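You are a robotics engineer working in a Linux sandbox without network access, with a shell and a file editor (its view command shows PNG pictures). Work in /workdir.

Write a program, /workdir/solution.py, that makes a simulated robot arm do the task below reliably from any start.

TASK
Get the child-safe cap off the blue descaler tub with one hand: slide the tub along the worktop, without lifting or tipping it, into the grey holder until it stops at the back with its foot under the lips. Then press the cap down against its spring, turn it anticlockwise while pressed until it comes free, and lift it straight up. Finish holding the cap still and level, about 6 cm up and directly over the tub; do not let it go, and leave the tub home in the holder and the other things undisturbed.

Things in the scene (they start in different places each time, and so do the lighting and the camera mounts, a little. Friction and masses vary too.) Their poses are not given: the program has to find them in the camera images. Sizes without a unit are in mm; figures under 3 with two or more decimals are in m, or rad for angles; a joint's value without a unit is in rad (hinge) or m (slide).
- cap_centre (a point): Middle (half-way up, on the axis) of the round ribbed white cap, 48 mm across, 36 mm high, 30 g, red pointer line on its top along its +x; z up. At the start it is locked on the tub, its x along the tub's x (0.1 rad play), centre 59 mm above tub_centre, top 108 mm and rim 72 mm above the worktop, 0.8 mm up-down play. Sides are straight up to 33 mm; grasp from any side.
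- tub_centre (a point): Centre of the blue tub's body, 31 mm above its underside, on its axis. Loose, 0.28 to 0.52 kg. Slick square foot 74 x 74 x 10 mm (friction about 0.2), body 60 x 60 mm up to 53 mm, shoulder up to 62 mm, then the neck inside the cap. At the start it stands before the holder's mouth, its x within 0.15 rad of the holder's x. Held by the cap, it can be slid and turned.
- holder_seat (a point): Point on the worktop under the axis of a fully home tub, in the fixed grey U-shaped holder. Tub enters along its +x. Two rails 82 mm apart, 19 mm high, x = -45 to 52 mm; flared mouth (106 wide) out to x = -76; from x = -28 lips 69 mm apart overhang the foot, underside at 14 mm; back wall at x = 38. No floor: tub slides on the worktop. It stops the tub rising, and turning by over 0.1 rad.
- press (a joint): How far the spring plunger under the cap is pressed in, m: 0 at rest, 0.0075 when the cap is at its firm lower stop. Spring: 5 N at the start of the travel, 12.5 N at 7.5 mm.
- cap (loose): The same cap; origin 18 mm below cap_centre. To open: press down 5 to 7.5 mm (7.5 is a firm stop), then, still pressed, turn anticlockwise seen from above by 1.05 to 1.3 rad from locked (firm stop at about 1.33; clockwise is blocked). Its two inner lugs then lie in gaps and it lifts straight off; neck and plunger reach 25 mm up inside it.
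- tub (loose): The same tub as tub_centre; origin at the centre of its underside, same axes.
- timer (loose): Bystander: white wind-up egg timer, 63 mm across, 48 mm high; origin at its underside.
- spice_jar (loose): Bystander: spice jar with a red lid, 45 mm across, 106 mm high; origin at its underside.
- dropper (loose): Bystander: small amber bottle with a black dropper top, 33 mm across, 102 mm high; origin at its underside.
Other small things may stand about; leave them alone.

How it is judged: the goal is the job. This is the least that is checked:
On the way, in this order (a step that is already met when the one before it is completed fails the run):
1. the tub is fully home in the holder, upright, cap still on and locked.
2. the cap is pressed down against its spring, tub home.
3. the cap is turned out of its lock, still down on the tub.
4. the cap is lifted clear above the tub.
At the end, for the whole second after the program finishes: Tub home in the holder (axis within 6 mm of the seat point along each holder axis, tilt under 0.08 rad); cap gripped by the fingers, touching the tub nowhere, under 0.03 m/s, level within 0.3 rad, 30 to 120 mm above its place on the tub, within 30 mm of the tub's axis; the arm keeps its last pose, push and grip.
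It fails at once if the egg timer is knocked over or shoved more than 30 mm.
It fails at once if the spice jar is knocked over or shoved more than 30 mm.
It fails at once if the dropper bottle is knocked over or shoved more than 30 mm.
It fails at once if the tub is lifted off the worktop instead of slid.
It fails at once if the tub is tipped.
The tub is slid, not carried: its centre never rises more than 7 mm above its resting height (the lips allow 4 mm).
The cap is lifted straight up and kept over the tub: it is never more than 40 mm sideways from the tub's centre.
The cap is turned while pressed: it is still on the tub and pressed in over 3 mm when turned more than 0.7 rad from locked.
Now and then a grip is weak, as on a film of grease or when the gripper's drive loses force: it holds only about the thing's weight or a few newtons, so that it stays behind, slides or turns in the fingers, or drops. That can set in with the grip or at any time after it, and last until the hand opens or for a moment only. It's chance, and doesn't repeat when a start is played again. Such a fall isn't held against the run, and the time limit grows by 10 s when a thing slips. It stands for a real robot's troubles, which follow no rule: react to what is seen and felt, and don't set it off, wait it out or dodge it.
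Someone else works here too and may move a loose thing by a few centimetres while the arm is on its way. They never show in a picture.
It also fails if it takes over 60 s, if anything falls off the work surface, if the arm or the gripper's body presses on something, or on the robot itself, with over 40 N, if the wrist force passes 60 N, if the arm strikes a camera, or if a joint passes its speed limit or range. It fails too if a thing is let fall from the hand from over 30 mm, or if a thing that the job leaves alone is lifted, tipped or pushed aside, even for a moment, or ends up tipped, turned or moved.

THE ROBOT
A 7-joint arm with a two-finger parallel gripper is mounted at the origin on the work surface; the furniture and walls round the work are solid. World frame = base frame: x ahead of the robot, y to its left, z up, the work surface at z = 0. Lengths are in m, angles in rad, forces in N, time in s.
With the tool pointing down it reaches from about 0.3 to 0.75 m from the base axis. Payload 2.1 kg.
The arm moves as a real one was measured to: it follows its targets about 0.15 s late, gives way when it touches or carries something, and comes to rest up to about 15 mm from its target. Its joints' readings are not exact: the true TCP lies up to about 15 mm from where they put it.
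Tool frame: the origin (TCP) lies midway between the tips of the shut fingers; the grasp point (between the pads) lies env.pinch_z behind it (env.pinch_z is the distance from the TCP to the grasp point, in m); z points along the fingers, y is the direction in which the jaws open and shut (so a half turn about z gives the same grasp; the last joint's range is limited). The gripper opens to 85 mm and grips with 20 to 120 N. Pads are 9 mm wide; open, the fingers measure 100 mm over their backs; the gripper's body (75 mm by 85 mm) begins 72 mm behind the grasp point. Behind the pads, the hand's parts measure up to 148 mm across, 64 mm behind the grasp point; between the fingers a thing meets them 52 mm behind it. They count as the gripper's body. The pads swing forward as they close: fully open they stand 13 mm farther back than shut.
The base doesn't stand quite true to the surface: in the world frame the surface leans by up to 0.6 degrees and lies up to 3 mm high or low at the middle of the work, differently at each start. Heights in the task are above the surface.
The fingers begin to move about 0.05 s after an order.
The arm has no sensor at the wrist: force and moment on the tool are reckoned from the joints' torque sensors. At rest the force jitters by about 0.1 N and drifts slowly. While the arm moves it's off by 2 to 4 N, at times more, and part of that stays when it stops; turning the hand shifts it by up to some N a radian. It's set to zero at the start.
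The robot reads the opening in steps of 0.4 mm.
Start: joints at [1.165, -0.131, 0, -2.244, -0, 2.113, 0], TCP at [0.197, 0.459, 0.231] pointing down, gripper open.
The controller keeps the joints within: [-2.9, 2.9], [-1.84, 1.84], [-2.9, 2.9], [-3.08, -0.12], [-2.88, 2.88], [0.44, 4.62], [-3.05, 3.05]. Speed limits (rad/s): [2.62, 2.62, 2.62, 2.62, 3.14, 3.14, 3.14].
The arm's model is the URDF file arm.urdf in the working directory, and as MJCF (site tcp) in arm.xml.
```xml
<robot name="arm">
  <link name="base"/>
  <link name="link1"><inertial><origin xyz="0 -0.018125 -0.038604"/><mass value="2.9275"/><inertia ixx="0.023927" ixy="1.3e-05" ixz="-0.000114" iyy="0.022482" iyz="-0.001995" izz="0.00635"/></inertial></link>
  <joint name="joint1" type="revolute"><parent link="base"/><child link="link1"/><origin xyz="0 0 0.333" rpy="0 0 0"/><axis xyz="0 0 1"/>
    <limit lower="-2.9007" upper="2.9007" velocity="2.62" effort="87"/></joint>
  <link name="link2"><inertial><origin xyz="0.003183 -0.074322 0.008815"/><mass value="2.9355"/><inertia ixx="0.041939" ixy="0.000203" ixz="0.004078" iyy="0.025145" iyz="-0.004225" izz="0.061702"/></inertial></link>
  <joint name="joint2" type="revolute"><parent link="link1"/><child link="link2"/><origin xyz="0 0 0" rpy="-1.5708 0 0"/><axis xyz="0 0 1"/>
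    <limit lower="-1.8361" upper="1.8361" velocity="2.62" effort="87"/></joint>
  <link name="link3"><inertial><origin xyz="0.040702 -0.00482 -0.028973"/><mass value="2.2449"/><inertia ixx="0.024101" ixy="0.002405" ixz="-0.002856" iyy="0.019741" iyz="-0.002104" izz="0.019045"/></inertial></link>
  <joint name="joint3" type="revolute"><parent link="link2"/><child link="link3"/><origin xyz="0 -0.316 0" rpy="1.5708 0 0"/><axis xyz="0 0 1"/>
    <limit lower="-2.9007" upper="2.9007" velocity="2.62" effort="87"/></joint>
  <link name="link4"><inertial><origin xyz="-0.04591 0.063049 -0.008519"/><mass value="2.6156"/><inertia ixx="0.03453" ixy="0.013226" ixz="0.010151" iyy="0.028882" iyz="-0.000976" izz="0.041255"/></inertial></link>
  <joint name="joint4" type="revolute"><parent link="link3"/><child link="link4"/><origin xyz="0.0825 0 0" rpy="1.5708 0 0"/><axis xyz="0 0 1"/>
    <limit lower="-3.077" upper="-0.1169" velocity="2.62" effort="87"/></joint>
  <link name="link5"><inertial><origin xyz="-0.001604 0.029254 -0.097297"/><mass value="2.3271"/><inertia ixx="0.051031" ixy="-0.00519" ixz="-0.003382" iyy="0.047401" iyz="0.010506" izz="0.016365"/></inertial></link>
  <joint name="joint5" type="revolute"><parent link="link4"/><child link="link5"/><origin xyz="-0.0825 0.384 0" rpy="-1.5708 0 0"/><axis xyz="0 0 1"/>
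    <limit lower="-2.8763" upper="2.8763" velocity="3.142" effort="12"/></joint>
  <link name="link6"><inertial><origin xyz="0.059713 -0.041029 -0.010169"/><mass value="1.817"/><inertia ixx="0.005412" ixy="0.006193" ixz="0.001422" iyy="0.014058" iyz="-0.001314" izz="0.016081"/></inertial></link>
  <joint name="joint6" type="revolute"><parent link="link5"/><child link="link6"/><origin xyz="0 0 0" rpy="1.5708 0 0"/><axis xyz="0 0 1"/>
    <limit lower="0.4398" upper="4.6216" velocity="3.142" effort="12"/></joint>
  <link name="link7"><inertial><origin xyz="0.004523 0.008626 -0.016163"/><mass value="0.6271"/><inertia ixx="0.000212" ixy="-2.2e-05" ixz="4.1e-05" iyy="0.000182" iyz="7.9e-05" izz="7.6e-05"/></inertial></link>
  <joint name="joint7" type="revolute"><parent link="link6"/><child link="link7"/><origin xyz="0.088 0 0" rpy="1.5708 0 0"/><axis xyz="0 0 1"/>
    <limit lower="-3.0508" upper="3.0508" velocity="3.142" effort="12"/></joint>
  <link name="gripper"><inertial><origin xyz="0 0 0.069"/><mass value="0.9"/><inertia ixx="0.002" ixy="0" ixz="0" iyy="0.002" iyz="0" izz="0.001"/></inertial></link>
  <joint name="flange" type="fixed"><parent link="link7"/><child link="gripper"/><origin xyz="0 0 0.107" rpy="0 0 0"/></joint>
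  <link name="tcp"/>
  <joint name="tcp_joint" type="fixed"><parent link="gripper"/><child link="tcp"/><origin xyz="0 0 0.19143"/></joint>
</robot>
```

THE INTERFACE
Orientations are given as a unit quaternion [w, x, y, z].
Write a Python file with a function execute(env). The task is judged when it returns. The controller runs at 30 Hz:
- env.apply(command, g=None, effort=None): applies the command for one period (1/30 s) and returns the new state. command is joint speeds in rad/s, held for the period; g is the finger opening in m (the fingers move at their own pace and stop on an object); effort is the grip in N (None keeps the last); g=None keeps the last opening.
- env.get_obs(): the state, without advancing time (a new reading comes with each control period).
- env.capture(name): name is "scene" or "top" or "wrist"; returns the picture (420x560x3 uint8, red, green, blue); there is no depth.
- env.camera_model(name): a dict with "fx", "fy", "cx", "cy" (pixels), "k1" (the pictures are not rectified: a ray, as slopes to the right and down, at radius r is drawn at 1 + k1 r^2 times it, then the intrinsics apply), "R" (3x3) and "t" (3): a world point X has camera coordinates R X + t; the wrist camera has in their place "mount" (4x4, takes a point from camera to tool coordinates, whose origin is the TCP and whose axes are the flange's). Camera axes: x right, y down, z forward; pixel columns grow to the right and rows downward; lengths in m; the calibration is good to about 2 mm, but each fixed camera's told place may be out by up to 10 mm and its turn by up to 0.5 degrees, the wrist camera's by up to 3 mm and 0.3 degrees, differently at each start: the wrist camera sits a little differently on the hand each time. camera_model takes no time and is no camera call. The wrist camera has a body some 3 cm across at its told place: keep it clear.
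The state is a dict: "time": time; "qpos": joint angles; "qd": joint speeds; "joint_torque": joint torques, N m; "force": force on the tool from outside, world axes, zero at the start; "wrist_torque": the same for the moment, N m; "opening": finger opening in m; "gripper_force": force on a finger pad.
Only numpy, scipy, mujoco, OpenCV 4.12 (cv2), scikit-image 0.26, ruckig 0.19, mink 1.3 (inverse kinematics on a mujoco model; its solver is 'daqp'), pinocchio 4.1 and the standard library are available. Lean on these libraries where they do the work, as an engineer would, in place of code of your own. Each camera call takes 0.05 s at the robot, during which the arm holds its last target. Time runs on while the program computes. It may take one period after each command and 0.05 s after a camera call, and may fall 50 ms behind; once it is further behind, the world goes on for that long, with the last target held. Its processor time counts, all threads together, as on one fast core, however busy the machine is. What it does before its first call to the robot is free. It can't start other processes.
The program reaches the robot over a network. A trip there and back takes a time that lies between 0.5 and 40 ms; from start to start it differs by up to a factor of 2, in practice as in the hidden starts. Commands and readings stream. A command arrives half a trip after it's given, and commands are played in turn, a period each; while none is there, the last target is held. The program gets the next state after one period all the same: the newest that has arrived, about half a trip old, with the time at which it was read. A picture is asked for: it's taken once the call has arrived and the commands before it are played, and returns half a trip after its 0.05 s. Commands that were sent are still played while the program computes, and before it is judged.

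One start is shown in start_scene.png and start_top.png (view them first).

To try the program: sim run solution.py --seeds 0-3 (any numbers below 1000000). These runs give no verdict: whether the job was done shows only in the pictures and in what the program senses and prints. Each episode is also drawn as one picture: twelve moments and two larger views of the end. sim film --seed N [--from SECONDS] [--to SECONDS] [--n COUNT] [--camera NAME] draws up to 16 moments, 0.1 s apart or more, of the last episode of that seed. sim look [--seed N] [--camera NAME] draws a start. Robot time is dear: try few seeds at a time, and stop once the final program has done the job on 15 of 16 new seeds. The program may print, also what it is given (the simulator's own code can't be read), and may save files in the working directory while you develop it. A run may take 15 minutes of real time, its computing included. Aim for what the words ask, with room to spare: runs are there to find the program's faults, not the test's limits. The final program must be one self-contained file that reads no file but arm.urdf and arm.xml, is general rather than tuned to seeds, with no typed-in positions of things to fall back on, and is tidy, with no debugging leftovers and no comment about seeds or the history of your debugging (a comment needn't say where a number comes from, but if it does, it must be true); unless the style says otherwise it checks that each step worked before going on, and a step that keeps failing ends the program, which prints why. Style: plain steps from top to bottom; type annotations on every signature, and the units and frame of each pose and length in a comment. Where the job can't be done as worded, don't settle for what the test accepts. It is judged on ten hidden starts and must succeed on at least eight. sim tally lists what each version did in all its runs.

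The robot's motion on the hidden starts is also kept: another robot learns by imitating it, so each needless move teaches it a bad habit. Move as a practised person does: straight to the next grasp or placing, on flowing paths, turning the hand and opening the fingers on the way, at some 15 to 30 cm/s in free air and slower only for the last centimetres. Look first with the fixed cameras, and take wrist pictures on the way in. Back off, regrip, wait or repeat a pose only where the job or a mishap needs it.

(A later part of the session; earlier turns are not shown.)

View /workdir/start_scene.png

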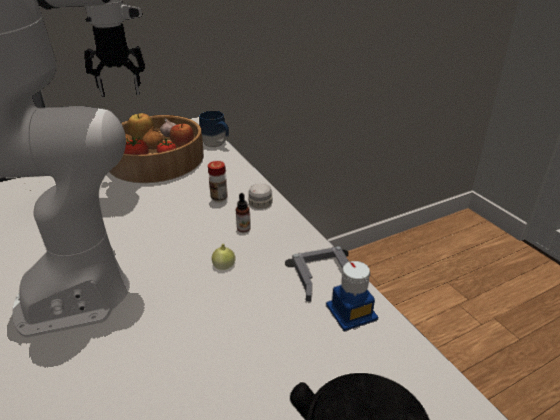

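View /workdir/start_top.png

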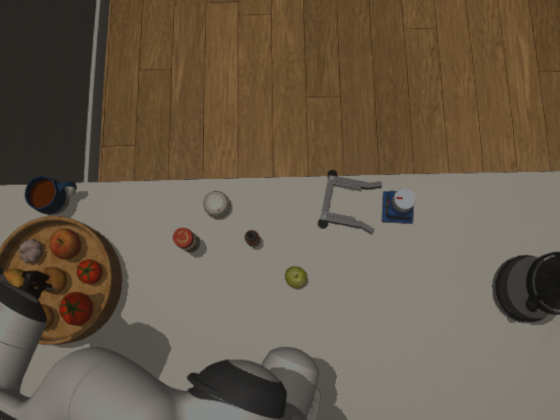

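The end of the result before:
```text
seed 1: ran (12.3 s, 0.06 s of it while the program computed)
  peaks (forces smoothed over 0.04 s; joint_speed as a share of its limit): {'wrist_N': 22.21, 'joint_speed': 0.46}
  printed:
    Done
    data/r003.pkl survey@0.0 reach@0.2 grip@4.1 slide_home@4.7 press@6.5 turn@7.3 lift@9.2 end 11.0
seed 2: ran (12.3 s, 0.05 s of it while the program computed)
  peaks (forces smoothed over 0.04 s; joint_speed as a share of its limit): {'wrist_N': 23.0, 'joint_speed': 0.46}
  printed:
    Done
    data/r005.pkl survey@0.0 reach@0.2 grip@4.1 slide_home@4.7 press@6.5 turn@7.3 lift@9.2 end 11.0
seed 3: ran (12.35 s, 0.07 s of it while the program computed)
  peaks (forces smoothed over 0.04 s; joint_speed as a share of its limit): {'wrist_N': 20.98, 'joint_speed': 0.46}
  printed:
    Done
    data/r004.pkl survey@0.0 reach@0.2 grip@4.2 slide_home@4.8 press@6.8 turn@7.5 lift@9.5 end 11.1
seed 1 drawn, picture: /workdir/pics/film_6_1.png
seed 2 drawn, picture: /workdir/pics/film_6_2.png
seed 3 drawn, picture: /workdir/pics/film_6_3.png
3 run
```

```bash
cd /workdir; python dev/show.py 5 3 | awk '$1>3.8'; python dev/show.py 4 0 | cut -c1-170;  python dev/show.py 3 0| cut -c1-170
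```

View /workdir/dev/a.png

View /workdir/pics/film_6_2.png

```text
mount [-3.5 -0.6  1.6] [ -75.9   25.1 -171.7]
3.89 [ 380.9 -306.1   87.3 -320.1] err[-0.2  0.5 -0.9 -0.2 -0.3 -3.7] v7 F[-1.1 -1.6  0.6] op85.1 gf0 push0
3.99 [ 380.8 -306.1   81.8 -320.6] err[-0.1  0.5 -0.7 -0.2 -0.3 -3.2] v4 F[-1.1 -1.3  1.1] op85.1 gf0 push0
4.03    FIT seat[ 428.4 -185.7    2.8] ang[   4.5   -9.8 1243.1] tub[-128.1    5.    -0.5 -133.8] cap[  0.2   0.7  -0.1 -51.9] [ 89  80  82 100]
4.08 == grip
4.14 [ 380.8 -306.1   78.7 -322.4] err[ 0.3  0.7  0.1 -1.1 -1.4 -1.4] v1 F[-0.6 -2.4  2.3] op85.1 gf0 push0
4.24 [ 380.7 -306.    78.6 -322.4] err[ 0.3  0.7  0.2 -1.1 -1.5 -1.4] v0 F[-1.2 -1.8  2.5] op85.1 gf0 push0
4.34 [ 380.7 -306.    78.6 -322.4] err[ 0.4  0.8  0.5 -1.1 -1.4 -1.4] v0 F[ 0.1 -2.   2.7] op85.1 gf0 push0
4.44 [ 380.8 -306.    78.6 -322.4] err[ 0.5  0.8  0.6 -1.1 -1.4 -1.4] v0 F[ 0.6 -1.6  2.7] op74.2 gf0 push0
4.54 [ 380.9 -305.9   78.6 -322. ] err[ 0.4  0.7  0.6 -1.1 -1.5 -1.7] v0 F[ 0.3 -1.4  3.2] op59.0 gf0 push0
4.64 [ 381.1 -305.7   78.8 -321.4] err[ 0.1  0.5  0.5 -1.  -1.3 -2.3] v1 F[-1.5 -0.3  7.5] op46.0 gf62 push0
4.67    FIT seat[ 428.4 -185.4    2.6] ang[   4.4   -9.8 1245.6] tub[-128.5    5.    -0.5 -138.7] cap[ -0.4   0.6   0.3 -44.8] [ 90  78  82 100]
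4.73 == slide_home
4.80 [ 381.3 -305.8   79.3 -321.3] err[-0.1  0.6 -0.1 -0.3 -0.4 -2.4] v0 F[ 0.3 -1.6  1.2] op46.0 gf62 push0
4.90 [ 381.3 -305.8   79.3 -321.3] err[-0.   0.5 -0.1 -0.3 -0.4 -0.6] v0 F[ 0.4 -1.8  1.4] op46.0 gf61 push0
5.00    FIT seat[ 428.4 -185.4    2.9] ang[   3.6   -9.6 1245.3] tub[-128.3    4.9   -0.6 -137.2] cap[ -0.2   0.6   0.5 -31.4] [ 90  74  84 100]
5.00 [ 381.6 -305.4   79.3 -314.4] err[ 0.2  0.  -0.1 -0.4 -0.5  6.8] v1 F[-0.7 -1.1  0.1] op46.0 gf62 push0
5.15 [ 384.1 -302.3   79.2 -265.2] err[ 0.4 -1.2 -0.2 -0.4 -0.5  9.7] v4 F[-2.6 -4.4  0.9] op46.0 gf62 push0
5.25 [ 387.3 -298.2   79.3 -224.3] err[ 0.4 -0.2 -0.2 -0.3 -0.5  9.5] v7 F[-3.4 -4.5  0.1] op46.0 gf62 push0
5.35    FIT seat[ 428.6 -184.6    2.9] ang[  -0.9   -7.5 1246.5] tub[-114.     0.1   -0.6  -34. ] cap[ 0.9  0.6  0.6 -1. ] [ 87  51  81 100]
5.35 [ 391.9 -290.9   79.3 -191.2] err[-0.1  1.4 -0.1 -0.4 -0.5  8.6] v10 F[-4.8 -4.4  2. ] op46.0 gf62 push0
5.50 [ 399.3 -274.2   79.4 -171.8] err[-1.2  2.4  0.   1.   1.4  2.3] v13 F[-2.4 -4.5  1.5] op46.0 gf62 push0
5.60 [ 403.2 -261.3   79.4 -167.9] err[-0.9  2.1  0.1  0.6  0.9  1.7] v14 F[-1.3 -5.1  0.6] op46.0 gf62 push0
5.70    FIT seat[ 428.9 -183.7    3. ] ang[  -0.9   -8.7 1247.4] tub[-68.5  -0.3  -0.7   0.8] cap[ 1.1  0.6  0.6 -8.9] [ 89  55  83 100]
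5.70 [ 407.  -247.    79.5 -156.9] err[-0.3  0.9  0.1 -0.6 -1.   1.9] v15 F[-1.3 -4.5  2.2] op46.0 gf62 push0
5.85 [ 413.3 -226.1   79.6 -140.4] err[-0.1 -0.5  0.2 -0.8 -1.5  1. ] v13 F[-1.6 -3.3  0.4] op46.0 gf62 push0
5.95 [ 417.2 -214.1   79.7 -140.1] err[ 0.3  0.2  0.2 -0.6 -1.2  1. ] v13 F[-1.  -3.8 -0.3] op46.0 gf62 push0
6.05    FIT seat[ 429.  -183.8    3.4] ang[   1.1  -10.1 1242.1] tub[-21.3   0.4  -0.9  20.5] cap[  1.2   0.5   0.6 -12.8] [ 72  85  82 100]
6.05 [ 421.2 -202.1   79.8 -143.7] err[ 0.5  0.6  0.3 -0.9 -2.   1.3] v12 F[-3.2 -3.5  0.7] op46.0 gf62 push0
6.20 [ 426.6 -187.2   79.9 -146.4] err[-0.   0.1  0.3 -1.1 -2.5  1.5] v7 F[-0.9 -3.9  1. ] op46.0 gf62 push0
6.30 [ 428.7 -182.2   79.9 -147.7] err[-0.4 -0.   0.4 -1.1 -2.5  1.3] v3 F[-0.5 -5.9  0.5] op46.0 gf62 push0
6.40 [ 429.2 -180.9   80.  -152.2] err[-0.4  0.3  0.4 -1.  -2.3  1.4] v1 F[-2.2 -4.9 -0.4] op46.0 gf62 push0
6.50    FIT seat[ 428.8 -184.3    2.9] ang[   1.5   -9.  1241.3] tub[ 1.7 -0.  -0.9  4.2] cap[  1.4   0.4   0.7 -13.2] [ 78  91  85 100]
6.50 [ 429.1 -180.9   80.  -153.9] err[-0.2  0.4  0.6 -1.  -2.4  0.1] v0 F[-2.9 -5.1 -0.1] op46.0 gf62 push0
6.55 == press
6.65 [ 429.1 -180.9   80.  -153.9] err[-0.2  0.4  0.6 -1.  -2.5 -0.2] v0 F[-2.8 -5.   0.2] op46.0 gf62 push-3
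6.75 [ 428.9 -180.8   79.8 -153.9] err[-0.   0.3  0.6 -1.1 -2.5 -0.1] v0 F[-2.  -6.   3.3] op46.0 gf62 push-7
6.85 [ 428.8 -180.9   79.2 -154.2] err[ 0.1  0.2  0.6 -0.3 -0.8  0.4] v1 F[-0.8 -5.2  5.9] op46.0 gf62 push-10
6.95 [ 428.8 -180.9   76.6 -154.2] err[ 0.1 -0.2  1.7  0.3  0.7  1. ] v3 F[-1.1 -2.9  9.4] op46.0 gf62 push-14
7.05 [ 428.7 -180.9   72.9 -154.2] err[ 0.1 -0.7  3.5 -0.2 -0.6  1.6] v4 F[-0.6 -3.  13.2] op46.0 gf63 push-17
7.15 [ 428.9 -181.    71.9 -154.2] err[-0.  -1.1  2.5 -0.2 -0.6  2.3] v0 F[-6.2 -0.7 22.9] op46.0 gf64 push-17
7.22    FIT seat[ 428.5 -184.     2.4] ang[   2.6   -8.3 1241.2] tub[ 1.6 -0.1 -0.9  2.9] cap[  1.5   0.2  -7.6 -25. ] [ 78  88  83 100]
7.28 == turn
7.31 [ 428.9 -181.    71.9 -154.2] err[-0.  -1.6  0.6 -0.2 -0.6  3. ] v0 F[-6.4 -0.9 23.2] op46.0 gf64 push-17
7.41 [ 428.9 -181.    71.9 -154. ] err[ 0.  -1.7  0.3 -0.3 -0.7  3.6] v0 F[-6.2 -0.9 23.5] op46.0 gf64 push-17
7.51 [ 428.9 -181.    71.9 -143.3] err[ 0.  -1.7  0.3 -0.3 -0.7  5.3] v0 F[-5.7 -1.  22. ] op46.0 gf64 push-17
7.58    FIT seat[ 428.4 -183.9    2.5] ang[   3.6   -7.8 1243. ] tub[ 1.6  0.  -0.8  4.8] cap[ 1.5  0.1 -7.3 12. ] [ 79  88  84 100]
7.66 [ 428.9 -180.9   71.9  -63.7] err[-0.  -1.7  0.3 -0.3 -0.7  2.5] v0 F[-1.8 -2.3 19. ] op46.0 gf64 push-17
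7.76 [ 428.9 -181.    71.9   25.3] err[-0.1 -1.6  0.3 -0.3 -0.7 10.1] v0 F[-4.3 -2.  22.2] op46.0 gf64 push-17
7.86 [ 428.9 -181.    71.9  147. ] err[-0.1 -1.6  0.3 -0.3 -0.7  8.8] v0 F[-2.2 -2.1 20.8] op46.0 gf64 push-17
7.92    FIT seat[ 428.2 -184.     2.6] ang[   5.3   -6.5 1245.5] tub[ 1.9  0.3 -1.   4. ] cap[  1.4  -0.2  -7.4 360.1] [ 83  94  88 100]
8.01 [ 428.9 -180.9   71.9  343.6] err[-0.2 -1.6  0.3 -0.3 -0.7  2. ] v0 F[-0.8 -1.9 22.1] op46.0 gf64 push-17
8.11 [ 428.9 -180.9   71.9  462.7] err[-0.2 -1.6  0.3 -0.3 -0.7  8.1] v0 F[-1.3 -1.5 21.5] op46.0 gf64 push-17
8.21 [ 428.8 -180.9   71.9  589.3] err[-0.3 -1.6  0.3 -0.3 -0.7  7. ] v0 F[-1.7  0.4 21.9] op46.0 gf64 push-17
8.28    FIT seat[ 428.2 -184.     2.8] ang[   6.3   -5.1 1245.7] tub[ 2.1  0.5 -1.   0.3] cap[  1.3  -0.5  -7.4 808.3] [ 82  72  81 100]
8.36 [ 428.8 -180.9   71.9  783. ] err[-0.3 -1.6  0.3 -0.3 -0.7  1.5] v0 F[-2.5 -0.3 22.7] op46.0 gf64 push-17
8.46 [ 428.8 -180.9   71.9  893.3] err[-0.4 -1.6  0.3 -0.3 -0.7  6.2] v0 F[-0.1 -0.8 22.9] op46.0 gf64 push-17
8.56 [ 428.8 -180.9   71.9  980.9] err[-0.4 -1.6  0.3 -0.3 -0.7  4.7] v0 F[-4.  -0.7 22.8] op46.0 gf64 push-17
8.62    FIT seat[ 428.2 -184.1    3. ] ang[   6.3   -4.  1242.3] tub[ 2.1  0.5 -1.1  1.3] cap[   1.4   -0.6   -7.6 1158.7] [ 80  82  89 100]
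8.71 [ 428.8 -180.9   71.9 1043.4] err[-0.4 -1.6  0.3 -0.3 -0.7  2. ] v0 F[-2.7 -1.  22.8] op46.0 gf64 push-17
8.81 [ 428.8 -180.9   71.9 1051.3] err[-0.4 -1.6  0.3 -0.3 -0.7  1.1] v0 F[-1.5 -2.1 22.6] op46.0 gf64 push-17
8.91 [ 428.8 -180.9   71.9 1051.3] err[-0.4 -1.6  0.3 -0.3 -0.7  0.6] v0 F[-1.4 -1.9 22.7] op46.0 gf64 push-17
9.01 [ 428.8 -180.9   71.9 1051.3] err[-0.4 -1.6  0.3 -0.3 -0.7 -0.6] v0 F[-1.4 -1.9 22.7] op46.0 gf64 push-17
9.11 [ 428.8 -180.9   71.9 1051.3] err[-0.4 -1.6  0.3 -0.3 -0.7 -1.1] v0 F[-1.4 -1.8 22.7] op46.0 gf64 push-17
9.18    FIT seat[ 428.2 -184.1    2.9] ang[   6.3   -3.2 1240.9] tub[ 2.1  0.6 -1.1  1.6] cap[   1.5   -0.5   -7.8 1186.2] [ 81  80  86 100]
9.22 == lift
9.26 [ 428.8 -180.9   71.9 1051.3] err[-0.4 -1.6  0.3 -0.3 -0.7 -1.1] v0 F[-1.4 -1.9 22.6] op46.0 gf64 push-17
9.36 [ 428.8 -180.9   71.9 1051.3] err[-0.4 -1.6  0.3 -0.3 -0.7 -1.1] v0 F[-1.1 -1.9 21.4] op46.0 gf64 push-11
9.46 [ 429.  -181.    72.1 1051.3] err[-0.5 -1.5  0.1 -0.1 -0.3 -1.1] v0 F[-0.1 -2.8 13.5] op46.0 gf63 push-6
9.56 [ 429.2 -181.1   73.2 1051.3] err[-0.8 -1.4 -0.1  0.4  0.8 -1.1] v2 F[-3.1 -2.6 10.4] op46.0 gf63 push-0
9.66 [ 429.2 -181.2   77.8 1051.2] err[-0.9 -1.4 -2.1  1.1  2.5 -1. ] v6 F[-1.4 -1.9  5. ] op46.0 gf62 push-0
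9.72    FIT seat[ 428.6 -184.4    3.9] ang[   6.4   -3.7 1241.3] tub[ 2.2  0.7 -1.2  1.8] cap[   1.3   -0.7    2.6 1212.9] [ 81  85  89 100]
9.82 [ 428.8 -181.2   85.6 1050.8] err[-0.5 -1.4 -0.8  1.8  4.2 -0.6] v4 F[-1.1 -2.1 -2.4] op46.0 gf62 push-0
9.92 [ 428.2 -180.9   89.2 1050.8] err[ 0.1 -1.6  3.3  1.3  3.2 -0.6] v4 F[-0.6 -3.  -4.9] op46.0 gf61 push-0
9.95    FIT seat[ 428.6 -184.6    3.7] ang[   5.5   -3.5 1240.3] tub[ 2.3  0.6 -1.2  0. ] cap[   1.6    0.7   10.4 1199.3] [ 87  85  80 100]
10.07 [ 428.7 -181.2   99.9 1050.7] err[-0.6 -1.4  4.6  0.4  0.9 -0.5] v10 F[ 0.8 -0.4 -2.9] op46.0 gf62 push-0
10.17 [ 429.3 -181.4  109.6 1050.7] err[-1.3 -1.2  2.8  0.6  1.5 -0.5] v10 F[ 0.3 -1.4 -2.4] op46.0 gf61 push-0
10.20    FIT seat[ 428.3 -185.     3.9] ang[   4.    -2.4 1240. ] tub[ 2.3  0.6 -1.2 -2.1] cap[   1.8   -0.7   32.6 1207.6] [ 86  89  71 100]
10.32 [ 428.5 -181.1  123.3 1050.7] err[-0.6 -1.5  1.   0.7  1.7 -0.5] v8 F[ 1.  -1.3 -1.9] op46.0 gf61 push-0
10.42 [ 427.8 -180.8  129.8 1050.7] err[ 0.1 -1.8  1.6  0.7  1.8 -0.5] v5 F[ 0.5 -1.4 -1.7] op46.0 gf61 push-0
10.45    FIT seat[ 428.  -185.4    4. ] ang[   2.4   -1.4 1240.3] tub[ 2.4  0.5 -1.2 -2.2] cap[   2.2    0.9   51.  1212.7] [ 79  97  77 100]
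10.57 [ 427.9 -180.8  135.5 1050.7] err[-0.1 -1.8  2.3  0.5  1.4 -0.5] v3 F[-0.6 -1.8 -1.8] op46.0 gf61 push-0
10.67 [ 428.4 -181.   137.  1050.7] err[-0.5 -1.6  2.3  0.5  1.3 -0.5] v1 F[ 0.8 -0.1 -1.4] op46.0 gf61 push-0
10.70    FIT seat[ 427.9 -185.6    4.1] ang[   1.5   -0.8 1239.6] tub[ 2.4  0.5 -1.2 -2. ] cap[   2.3    0.1   56.7 1215.5] [ 80  95  79 100]
10.82 [ 428.6 -181.1  137.4 1050.7] err[-0.8 -1.5  2.2  0.5  1.4 -0.5] v0 F[ 1.  -0.6 -2. ] op46.0 gf61 push-0
10.92 [ 428.6 -181.1  137.4 1050.7] err[-0.8 -1.5  2.2  0.5  1.4 -0.5] v0 F[ 1.  -0.8 -2.2] op46.0 gf61 push-0
10.95    FIT seat[ 427.9 -185.6    4.1] ang[   1.3   -0.4 1239.2] tub[ 2.4  0.5 -1.3 -1.3] cap[   2.3    0.    56.8 1216.6] [ 80  94  80 100]
mount [-1.1 -0.9  1.6] [ -73.4   24.8 -171.8]
0.00 == survey
0.00    FIT seat[ 418.4 -195.7    0.2] ang[  -0.4   -1.1 1519.1] tub[-135.9   -1.3   -0.  -168.4] cap[ 0.1  0.1 -0.  37.3] [ 88  94  83 100]
0.20 == reach
2.70    FIT seat[ 422.4 -194.8    4.2] ang[   0.5   -8.4 1513.5] tub[-137.9   -1.9   -0.3 -130.9] cap[ 0.1  0.3 -0.1 45.8] [ 78  96  64 100]
2.92    FIT seat[ 422.1 -195.     3.1] ang[  -0.   -13.2 1516.9] tub[-137.5   -2.    -0.5 -113.5] cap[  0.1   0.6  -0.2 -10.2] [ 92  95  76 100]
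3.17    FIT seat[ 421.5 -195.5    3.3] ang[  -1.6  -15.5 1514.7] tub[-136.4   -1.9   -0.5 -101.9] cap[  0.2   0.7  -0.2 -40.4] [ 97  57  86 100]
3.42    FIT seat[ 421.4 -196.     2.7] ang[  -3.2  -15.  1512.4] tub[-135.8   -2.    -0.5 -106.4] cap[  0.3   0.6  -0.1 -33.5] [ 90  98  88 100]
3.67    FIT seat[ 421.4 -195.9    1.9] ang[  -4.2  -15.  1513. ] tub[-135.9   -1.9   -0.5 -106.6] cap[  0.3   0.5  -0.1 -32.2] [ 93  95  87 100]
3.90    FIT seat[ 421.6 -195.4    2.8] ang[  -4.7  -15.8 1514.1] tub[-135.9   -1.9   -0.5 -105.6] cap[  0.3   0.5  -0.1 -32.7] [ 90  96  87 100]
4.15    FIT seat[ 421.8 -194.9    2.7] ang[  -4.7  -15.7 1514.3] tub[-136.1   -1.9   -0.5 -104.9] cap[  0.3   0.4  -0.  -39.1] [ 88  93  86 100]
4.20 == grip
4.80    FIT seat[ 421.8 -194.3    2.2] ang[  -5.1  -15.8 1516.7] tub[-136.9   -1.7   -0.5 -108.2] cap[ -0.7   0.3   0.2 -28.8] [ 88  80  82 100]
4.85 == slide_home
5.15    FIT seat[ 421.8 -194.2    2.3] ang[  -6.4  -15.1 1516.4] tub[-136.8   -1.8   -0.5 -106.7] cap[-0.   0.1  0.3 -9.5] [ 88  84  82 100]
5.50    FIT seat[ 422.  -194.3    3.4] ang[  -9.2  -17.8 1515.8] tub[-102.8   -1.4   -0.6   16.8] cap[ 0.7  0.2  0.4 16.4] [ 90  62  77 100]
5.83    FIT seat[ 422.5 -193.     2.6] ang[  -9.6  -18.4 1519.2] tub[-61.2   0.5  -0.7  45.5] cap[  1.    0.1   0.5 -21.8] [ 84  60  80 100]
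6.17    FIT seat[ 422.8 -193.     3.2] ang[  -8.4  -19.1 1516.5] tub[-15.3   0.5  -0.8  72.6] cap[  1.2  -0.    0.5 -56.3] [ 70  92  81 100]
6.72    FIT seat[ 422.9 -193.4    3.5] ang[  -8.8  -19.3 1513.6] tub[ 1.5  1.1 -0.8  1. ] cap[  1.4  -0.1   0.5 -45.5] [ 79  97  85 100]
6.78 == press
7.44    FIT seat[ 422.4 -193.1    3.6] ang[  -8.3  -19.  1514.5] tub[ 1.5  0.6 -0.8 -0.1] cap[  1.6   0.1  -9.1 -69.1] [76 97 85 92]
7.49 == turn
7.79    FIT seat[ 422.4 -193.1    3.5] ang[  -8.1  -18.6 1513.9] tub[ 1.5  0.5 -0.8  0.6] cap[  1.6   0.2  -9.1 -24.5] [75 97 85 92]
8.15    FIT seat[ 422.4 -193.1    3.7] ang[  -7.9  -16.6 1515.2] tub[ 1.8  1.  -0.9  0.4] cap[  1.5  -0.   -9.2 335.1] [78 94 86 94]
8.50    FIT seat[ 422.5 -193.     3.5] ang[  -7.3  -14.3 1515. ] tub[ 1.9  1.4 -1.  -1.8] cap[  1.6  -0.1  -9.3 784.5] [79 64 79 97]
8.85    FIT seat[ 422.6 -193.     3.4] ang[  -6.6  -14.  1513.6] tub[ 2.1  1.6 -0.9 -1.5] cap[   1.4    0.1   -8.9 1161.1] [ 81  90  69 100]
9.40    FIT seat[ 422.6 -193.     3.4] ang[  -6.2  -13.4 1514.1] tub[ 2.1  1.7 -0.9 -1.3] cap[   1.1    0.2   -8.9 1201.6] [ 79  85  79 100]
9.46 == lift
9.99    FIT seat[ 423.1 -193.3    3.8] ang[  -7.8  -13.6 1514.2] tub[ 1.9  1.5 -0.9  9.8] cap[   0.5   -1.2    3.6 1210.6] [ 77  89  80 100]
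10.24    FIT seat[ 423.  -193.5    4. ] ang[  -8.2  -12.7 1513.3] tub[ 2.1  1.6 -1.   1.6] cap[   1.2    0.5   15.3 1213.5] [ 79  94  81 100]
10.49    FIT seat[ 422.8 -194.     4.2] ang[  -9.3  -11.7 1513.2] tub[ 2.1  1.6 -1.   1.5] cap[   1.4    0.9   38.4 1200.9] [ 81  95  75 100]
10.74    FIT seat[ 422.7 -194.2    4.3] ang[ -10.1  -11.  1512.6] tub[ 2.1  1.6 -1.1  1.3] cap[   1.9    1.7   53.6 1203. ] [ 81 100  73 100]
10.99    FIT seat[ 422.7 -194.3    4.4] ang[ -10.6  -10.8 1512.9] tub[ 2.   1.7 -1.1  0.8] cap[   1.7    0.9   57.1 1206. ] [ 79  98  71 100]
mount [-2.3 -3.   1.7] [ -74.6   22.7 -171.6]
0.00 == survey
0.00    FIT seat[425.1 -74.7  -1.3] ang[  -0.5   -0.8 1712.1] tub[-133.5   -4.4   -0.1  -10.3] cap[  0.1   0.1  -0.  -16.4] [ 71  85  85 100]
0.19 == reach
2.33    FIT seat[440.1 -95.4   4.5] ang[   0.4   -4.9 1710.4] tub[-134.7   -3.1   -0.3  -23.5] cap[  0.2   0.3  -0.2 -49.6] [ 79  92  82 100]
2.55    FIT seat[439.  -93.3   4.5] ang[   1.2   -5.6 1716.1] tub[-134.5   -3.    -0.5  -31.6] cap[  0.3   0.4  -0.2 -60.9] [ 80  97  77 100]
2.80    FIT seat[438.4 -93.7   4. ] ang[   0.5   -4.5 1716.6] tub[-133.4   -2.8   -0.6  -25. ] cap[  0.5   0.4  -0.2 -67.2] [ 91  54  92 100]
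3.05    FIT seat[438.  -94.5   4.1] ang[  -0.3   -1.8 1716.4] tub[-132.5   -2.5   -0.5  -29.7] cap[  0.5   0.4  -0.1 -56.3] [ 93  95  96 100]
3.30    FIT seat[438.  -94.4   3.9] ang[  -1.    -0.5 1716.2] tub[-132.6   -2.4   -0.4  -24.7] cap[  0.5   0.4  -0.1 -54.8] [ 93  95  88 100]
3.55    FIT seat[438.1 -94.3   3.1] ang[  -1.    -0.1 1715.4] tub[-132.6   -2.5   -0.4  -27.5] cap[  0.5   0.4  -0.1 -46.8] [ 89  95  86 100]
3.77    FIT seat[438.2 -94.1   4.2] ang[  -1.4    0.1 1715.9] tub[-132.4   -2.5   -0.3  -21.7] cap[  0.5   0.4  -0.1 -50.6] [ 89  98  86 100]
4.03    FIT seat[438.3 -93.7   4.1] ang[  -1.9    0.7 1716.7] tub[-132.5   -2.5   -0.2  -22.9] cap[  0.4   0.5  -0.1 -48.9] [ 87  93  83 100]
4.08 == grip
4.67    FIT seat[438.3 -93.2   3.7] ang[  -3.3    1.1 1718.4] tub[-133.2   -2.4   -0.1  -26.4] cap[ -0.2   0.7   0.1 -35.8] [ 85  85  81 100]
4.72 == slide_home
5.03    FIT seat[438.1 -92.9   3.6] ang[  -5.8    1.  1719. ] tub[-133.3   -2.5   -0.1  -21.6] cap[  0.6   0.7   0.3 -13.2] [ 85  87  82 100]
5.38    FIT seat[438.1 -91.5   4.4] ang[  -6.6   -0.8 1720.4] tub[-97.2  -0.4  -0.2   7.4] cap[1.2 0.8 0.3 2.8] [ 84  78  83 100]
5.70    FIT seat[438.6 -91.6   3.9] ang[  -6.5   -1.5 1720.6] tub[-53.2   0.8  -0.3  18. ] cap[  1.4   0.8   0.3 -14.1] [ 72  55  83 100]
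6.05    FIT seat[439.  -91.8   4.4] ang[  -4.3   -1.5 1716.8] tub[-8.5  0.5 -0.5 17.5] cap[ 1.5  0.8  0.3 -8.4] [ 69  94  82 100]
6.50    FIT seat[439.1 -92.1   4.6] ang[  -3.6   -0.9 1715.9] tub[ 1.8  0.5 -0.5  1.4] cap[ 1.6  0.9  0.4 -2.7] [ 69  88  83 100]
6.55 == press
7.22    FIT seat[438.7 -91.9   4.4] ang[  -2.1    0.1 1716. ] tub[ 1.7  0.1 -0.5  2.2] cap[  1.8   1.   -8.1 -21.2] [ 71  97  84 100]
7.27 == turn
7.57    FIT seat[438.5 -91.8   4.4] ang[  -1.1    1.  1716.7] tub[ 1.7  0.  -0.5  0.1] cap[ 1.8  1.  -7.9 23.9] [ 67  97  85 100]
7.92    FIT seat[438.4 -91.8   4.8] ang[  -0.2    3.  1716.7] tub[ 2.   0.4 -0.5  3.5] cap[  1.6   0.7  -8.  382.1] [ 72  91  88 100]
8.28    FIT seat[438.5 -91.7   4.7] ang[  -0.     4.4 1716. ] tub[ 2.2  1.  -0.5  1.7] cap[  1.5   0.2  -8.4 820.7] [ 84  66  83 100]
8.62    FIT seat[438.5 -91.6   4.6] ang[  -0.3    6.3 1715.5] tub[ 2.4  1.3 -0.6  0.4] cap[   1.5    0.1   -8.2 1155.7] [ 83  65  85 100]
9.18    FIT seat[438.5 -91.6   4.5] ang[  -0.4    7.8 1714.8] tub[ 2.4  1.4 -0.7  2.7] cap[   1.3    0.1   -7.9 1176.2] [ 84  71  80 100]
9.22 == lift
9.72    FIT seat[439.1 -91.9   5. ] ang[  -1.5    6.2 1714.8] tub[ 2.2  1.2 -0.6 10.4] cap[   1.    -0.7    2.4 1202.7] [ 86  73  91 100]
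9.97    FIT seat[439.1 -92.    5.1] ang[  -1.8    6.4 1714.3] tub[ 2.4  1.3 -0.6  3.1] cap[   1.5    0.7   13.3 1200.1] [ 84  79  92 100]
10.20    FIT seat[439.1 -92.4   5.4] ang[  -3.6    6.5 1713.3] tub[ 2.3  1.4 -0.4  3.4] cap[   1.8    1.    32.2 1210.2] [ 84  89  83 100]
10.45    FIT seat[438.9 -92.8   5.5] ang[  -5.     6.5 1713.6] tub[ 2.3  1.4 -0.2  1.8] cap[   2.4    1.9   51.  1214.1] [ 78  87  78 100]
10.70    FIT seat[438.9 -92.9   5.5] ang[  -6.     6.2 1713.4] tub[ 2.3  1.6 -0.1  0.8] cap[   2.3    1.1   56.  1215. ] [ 80  92  72 100]
10.95    FIT seat[438.9 -92.9   5.5] ang[  -6.3    5.4 1713.4] tub[ 2.3  1.5 -0.   0.8] cap[   2.2    0.9   56.4 1213.7] [ 82  92  77 100]
```

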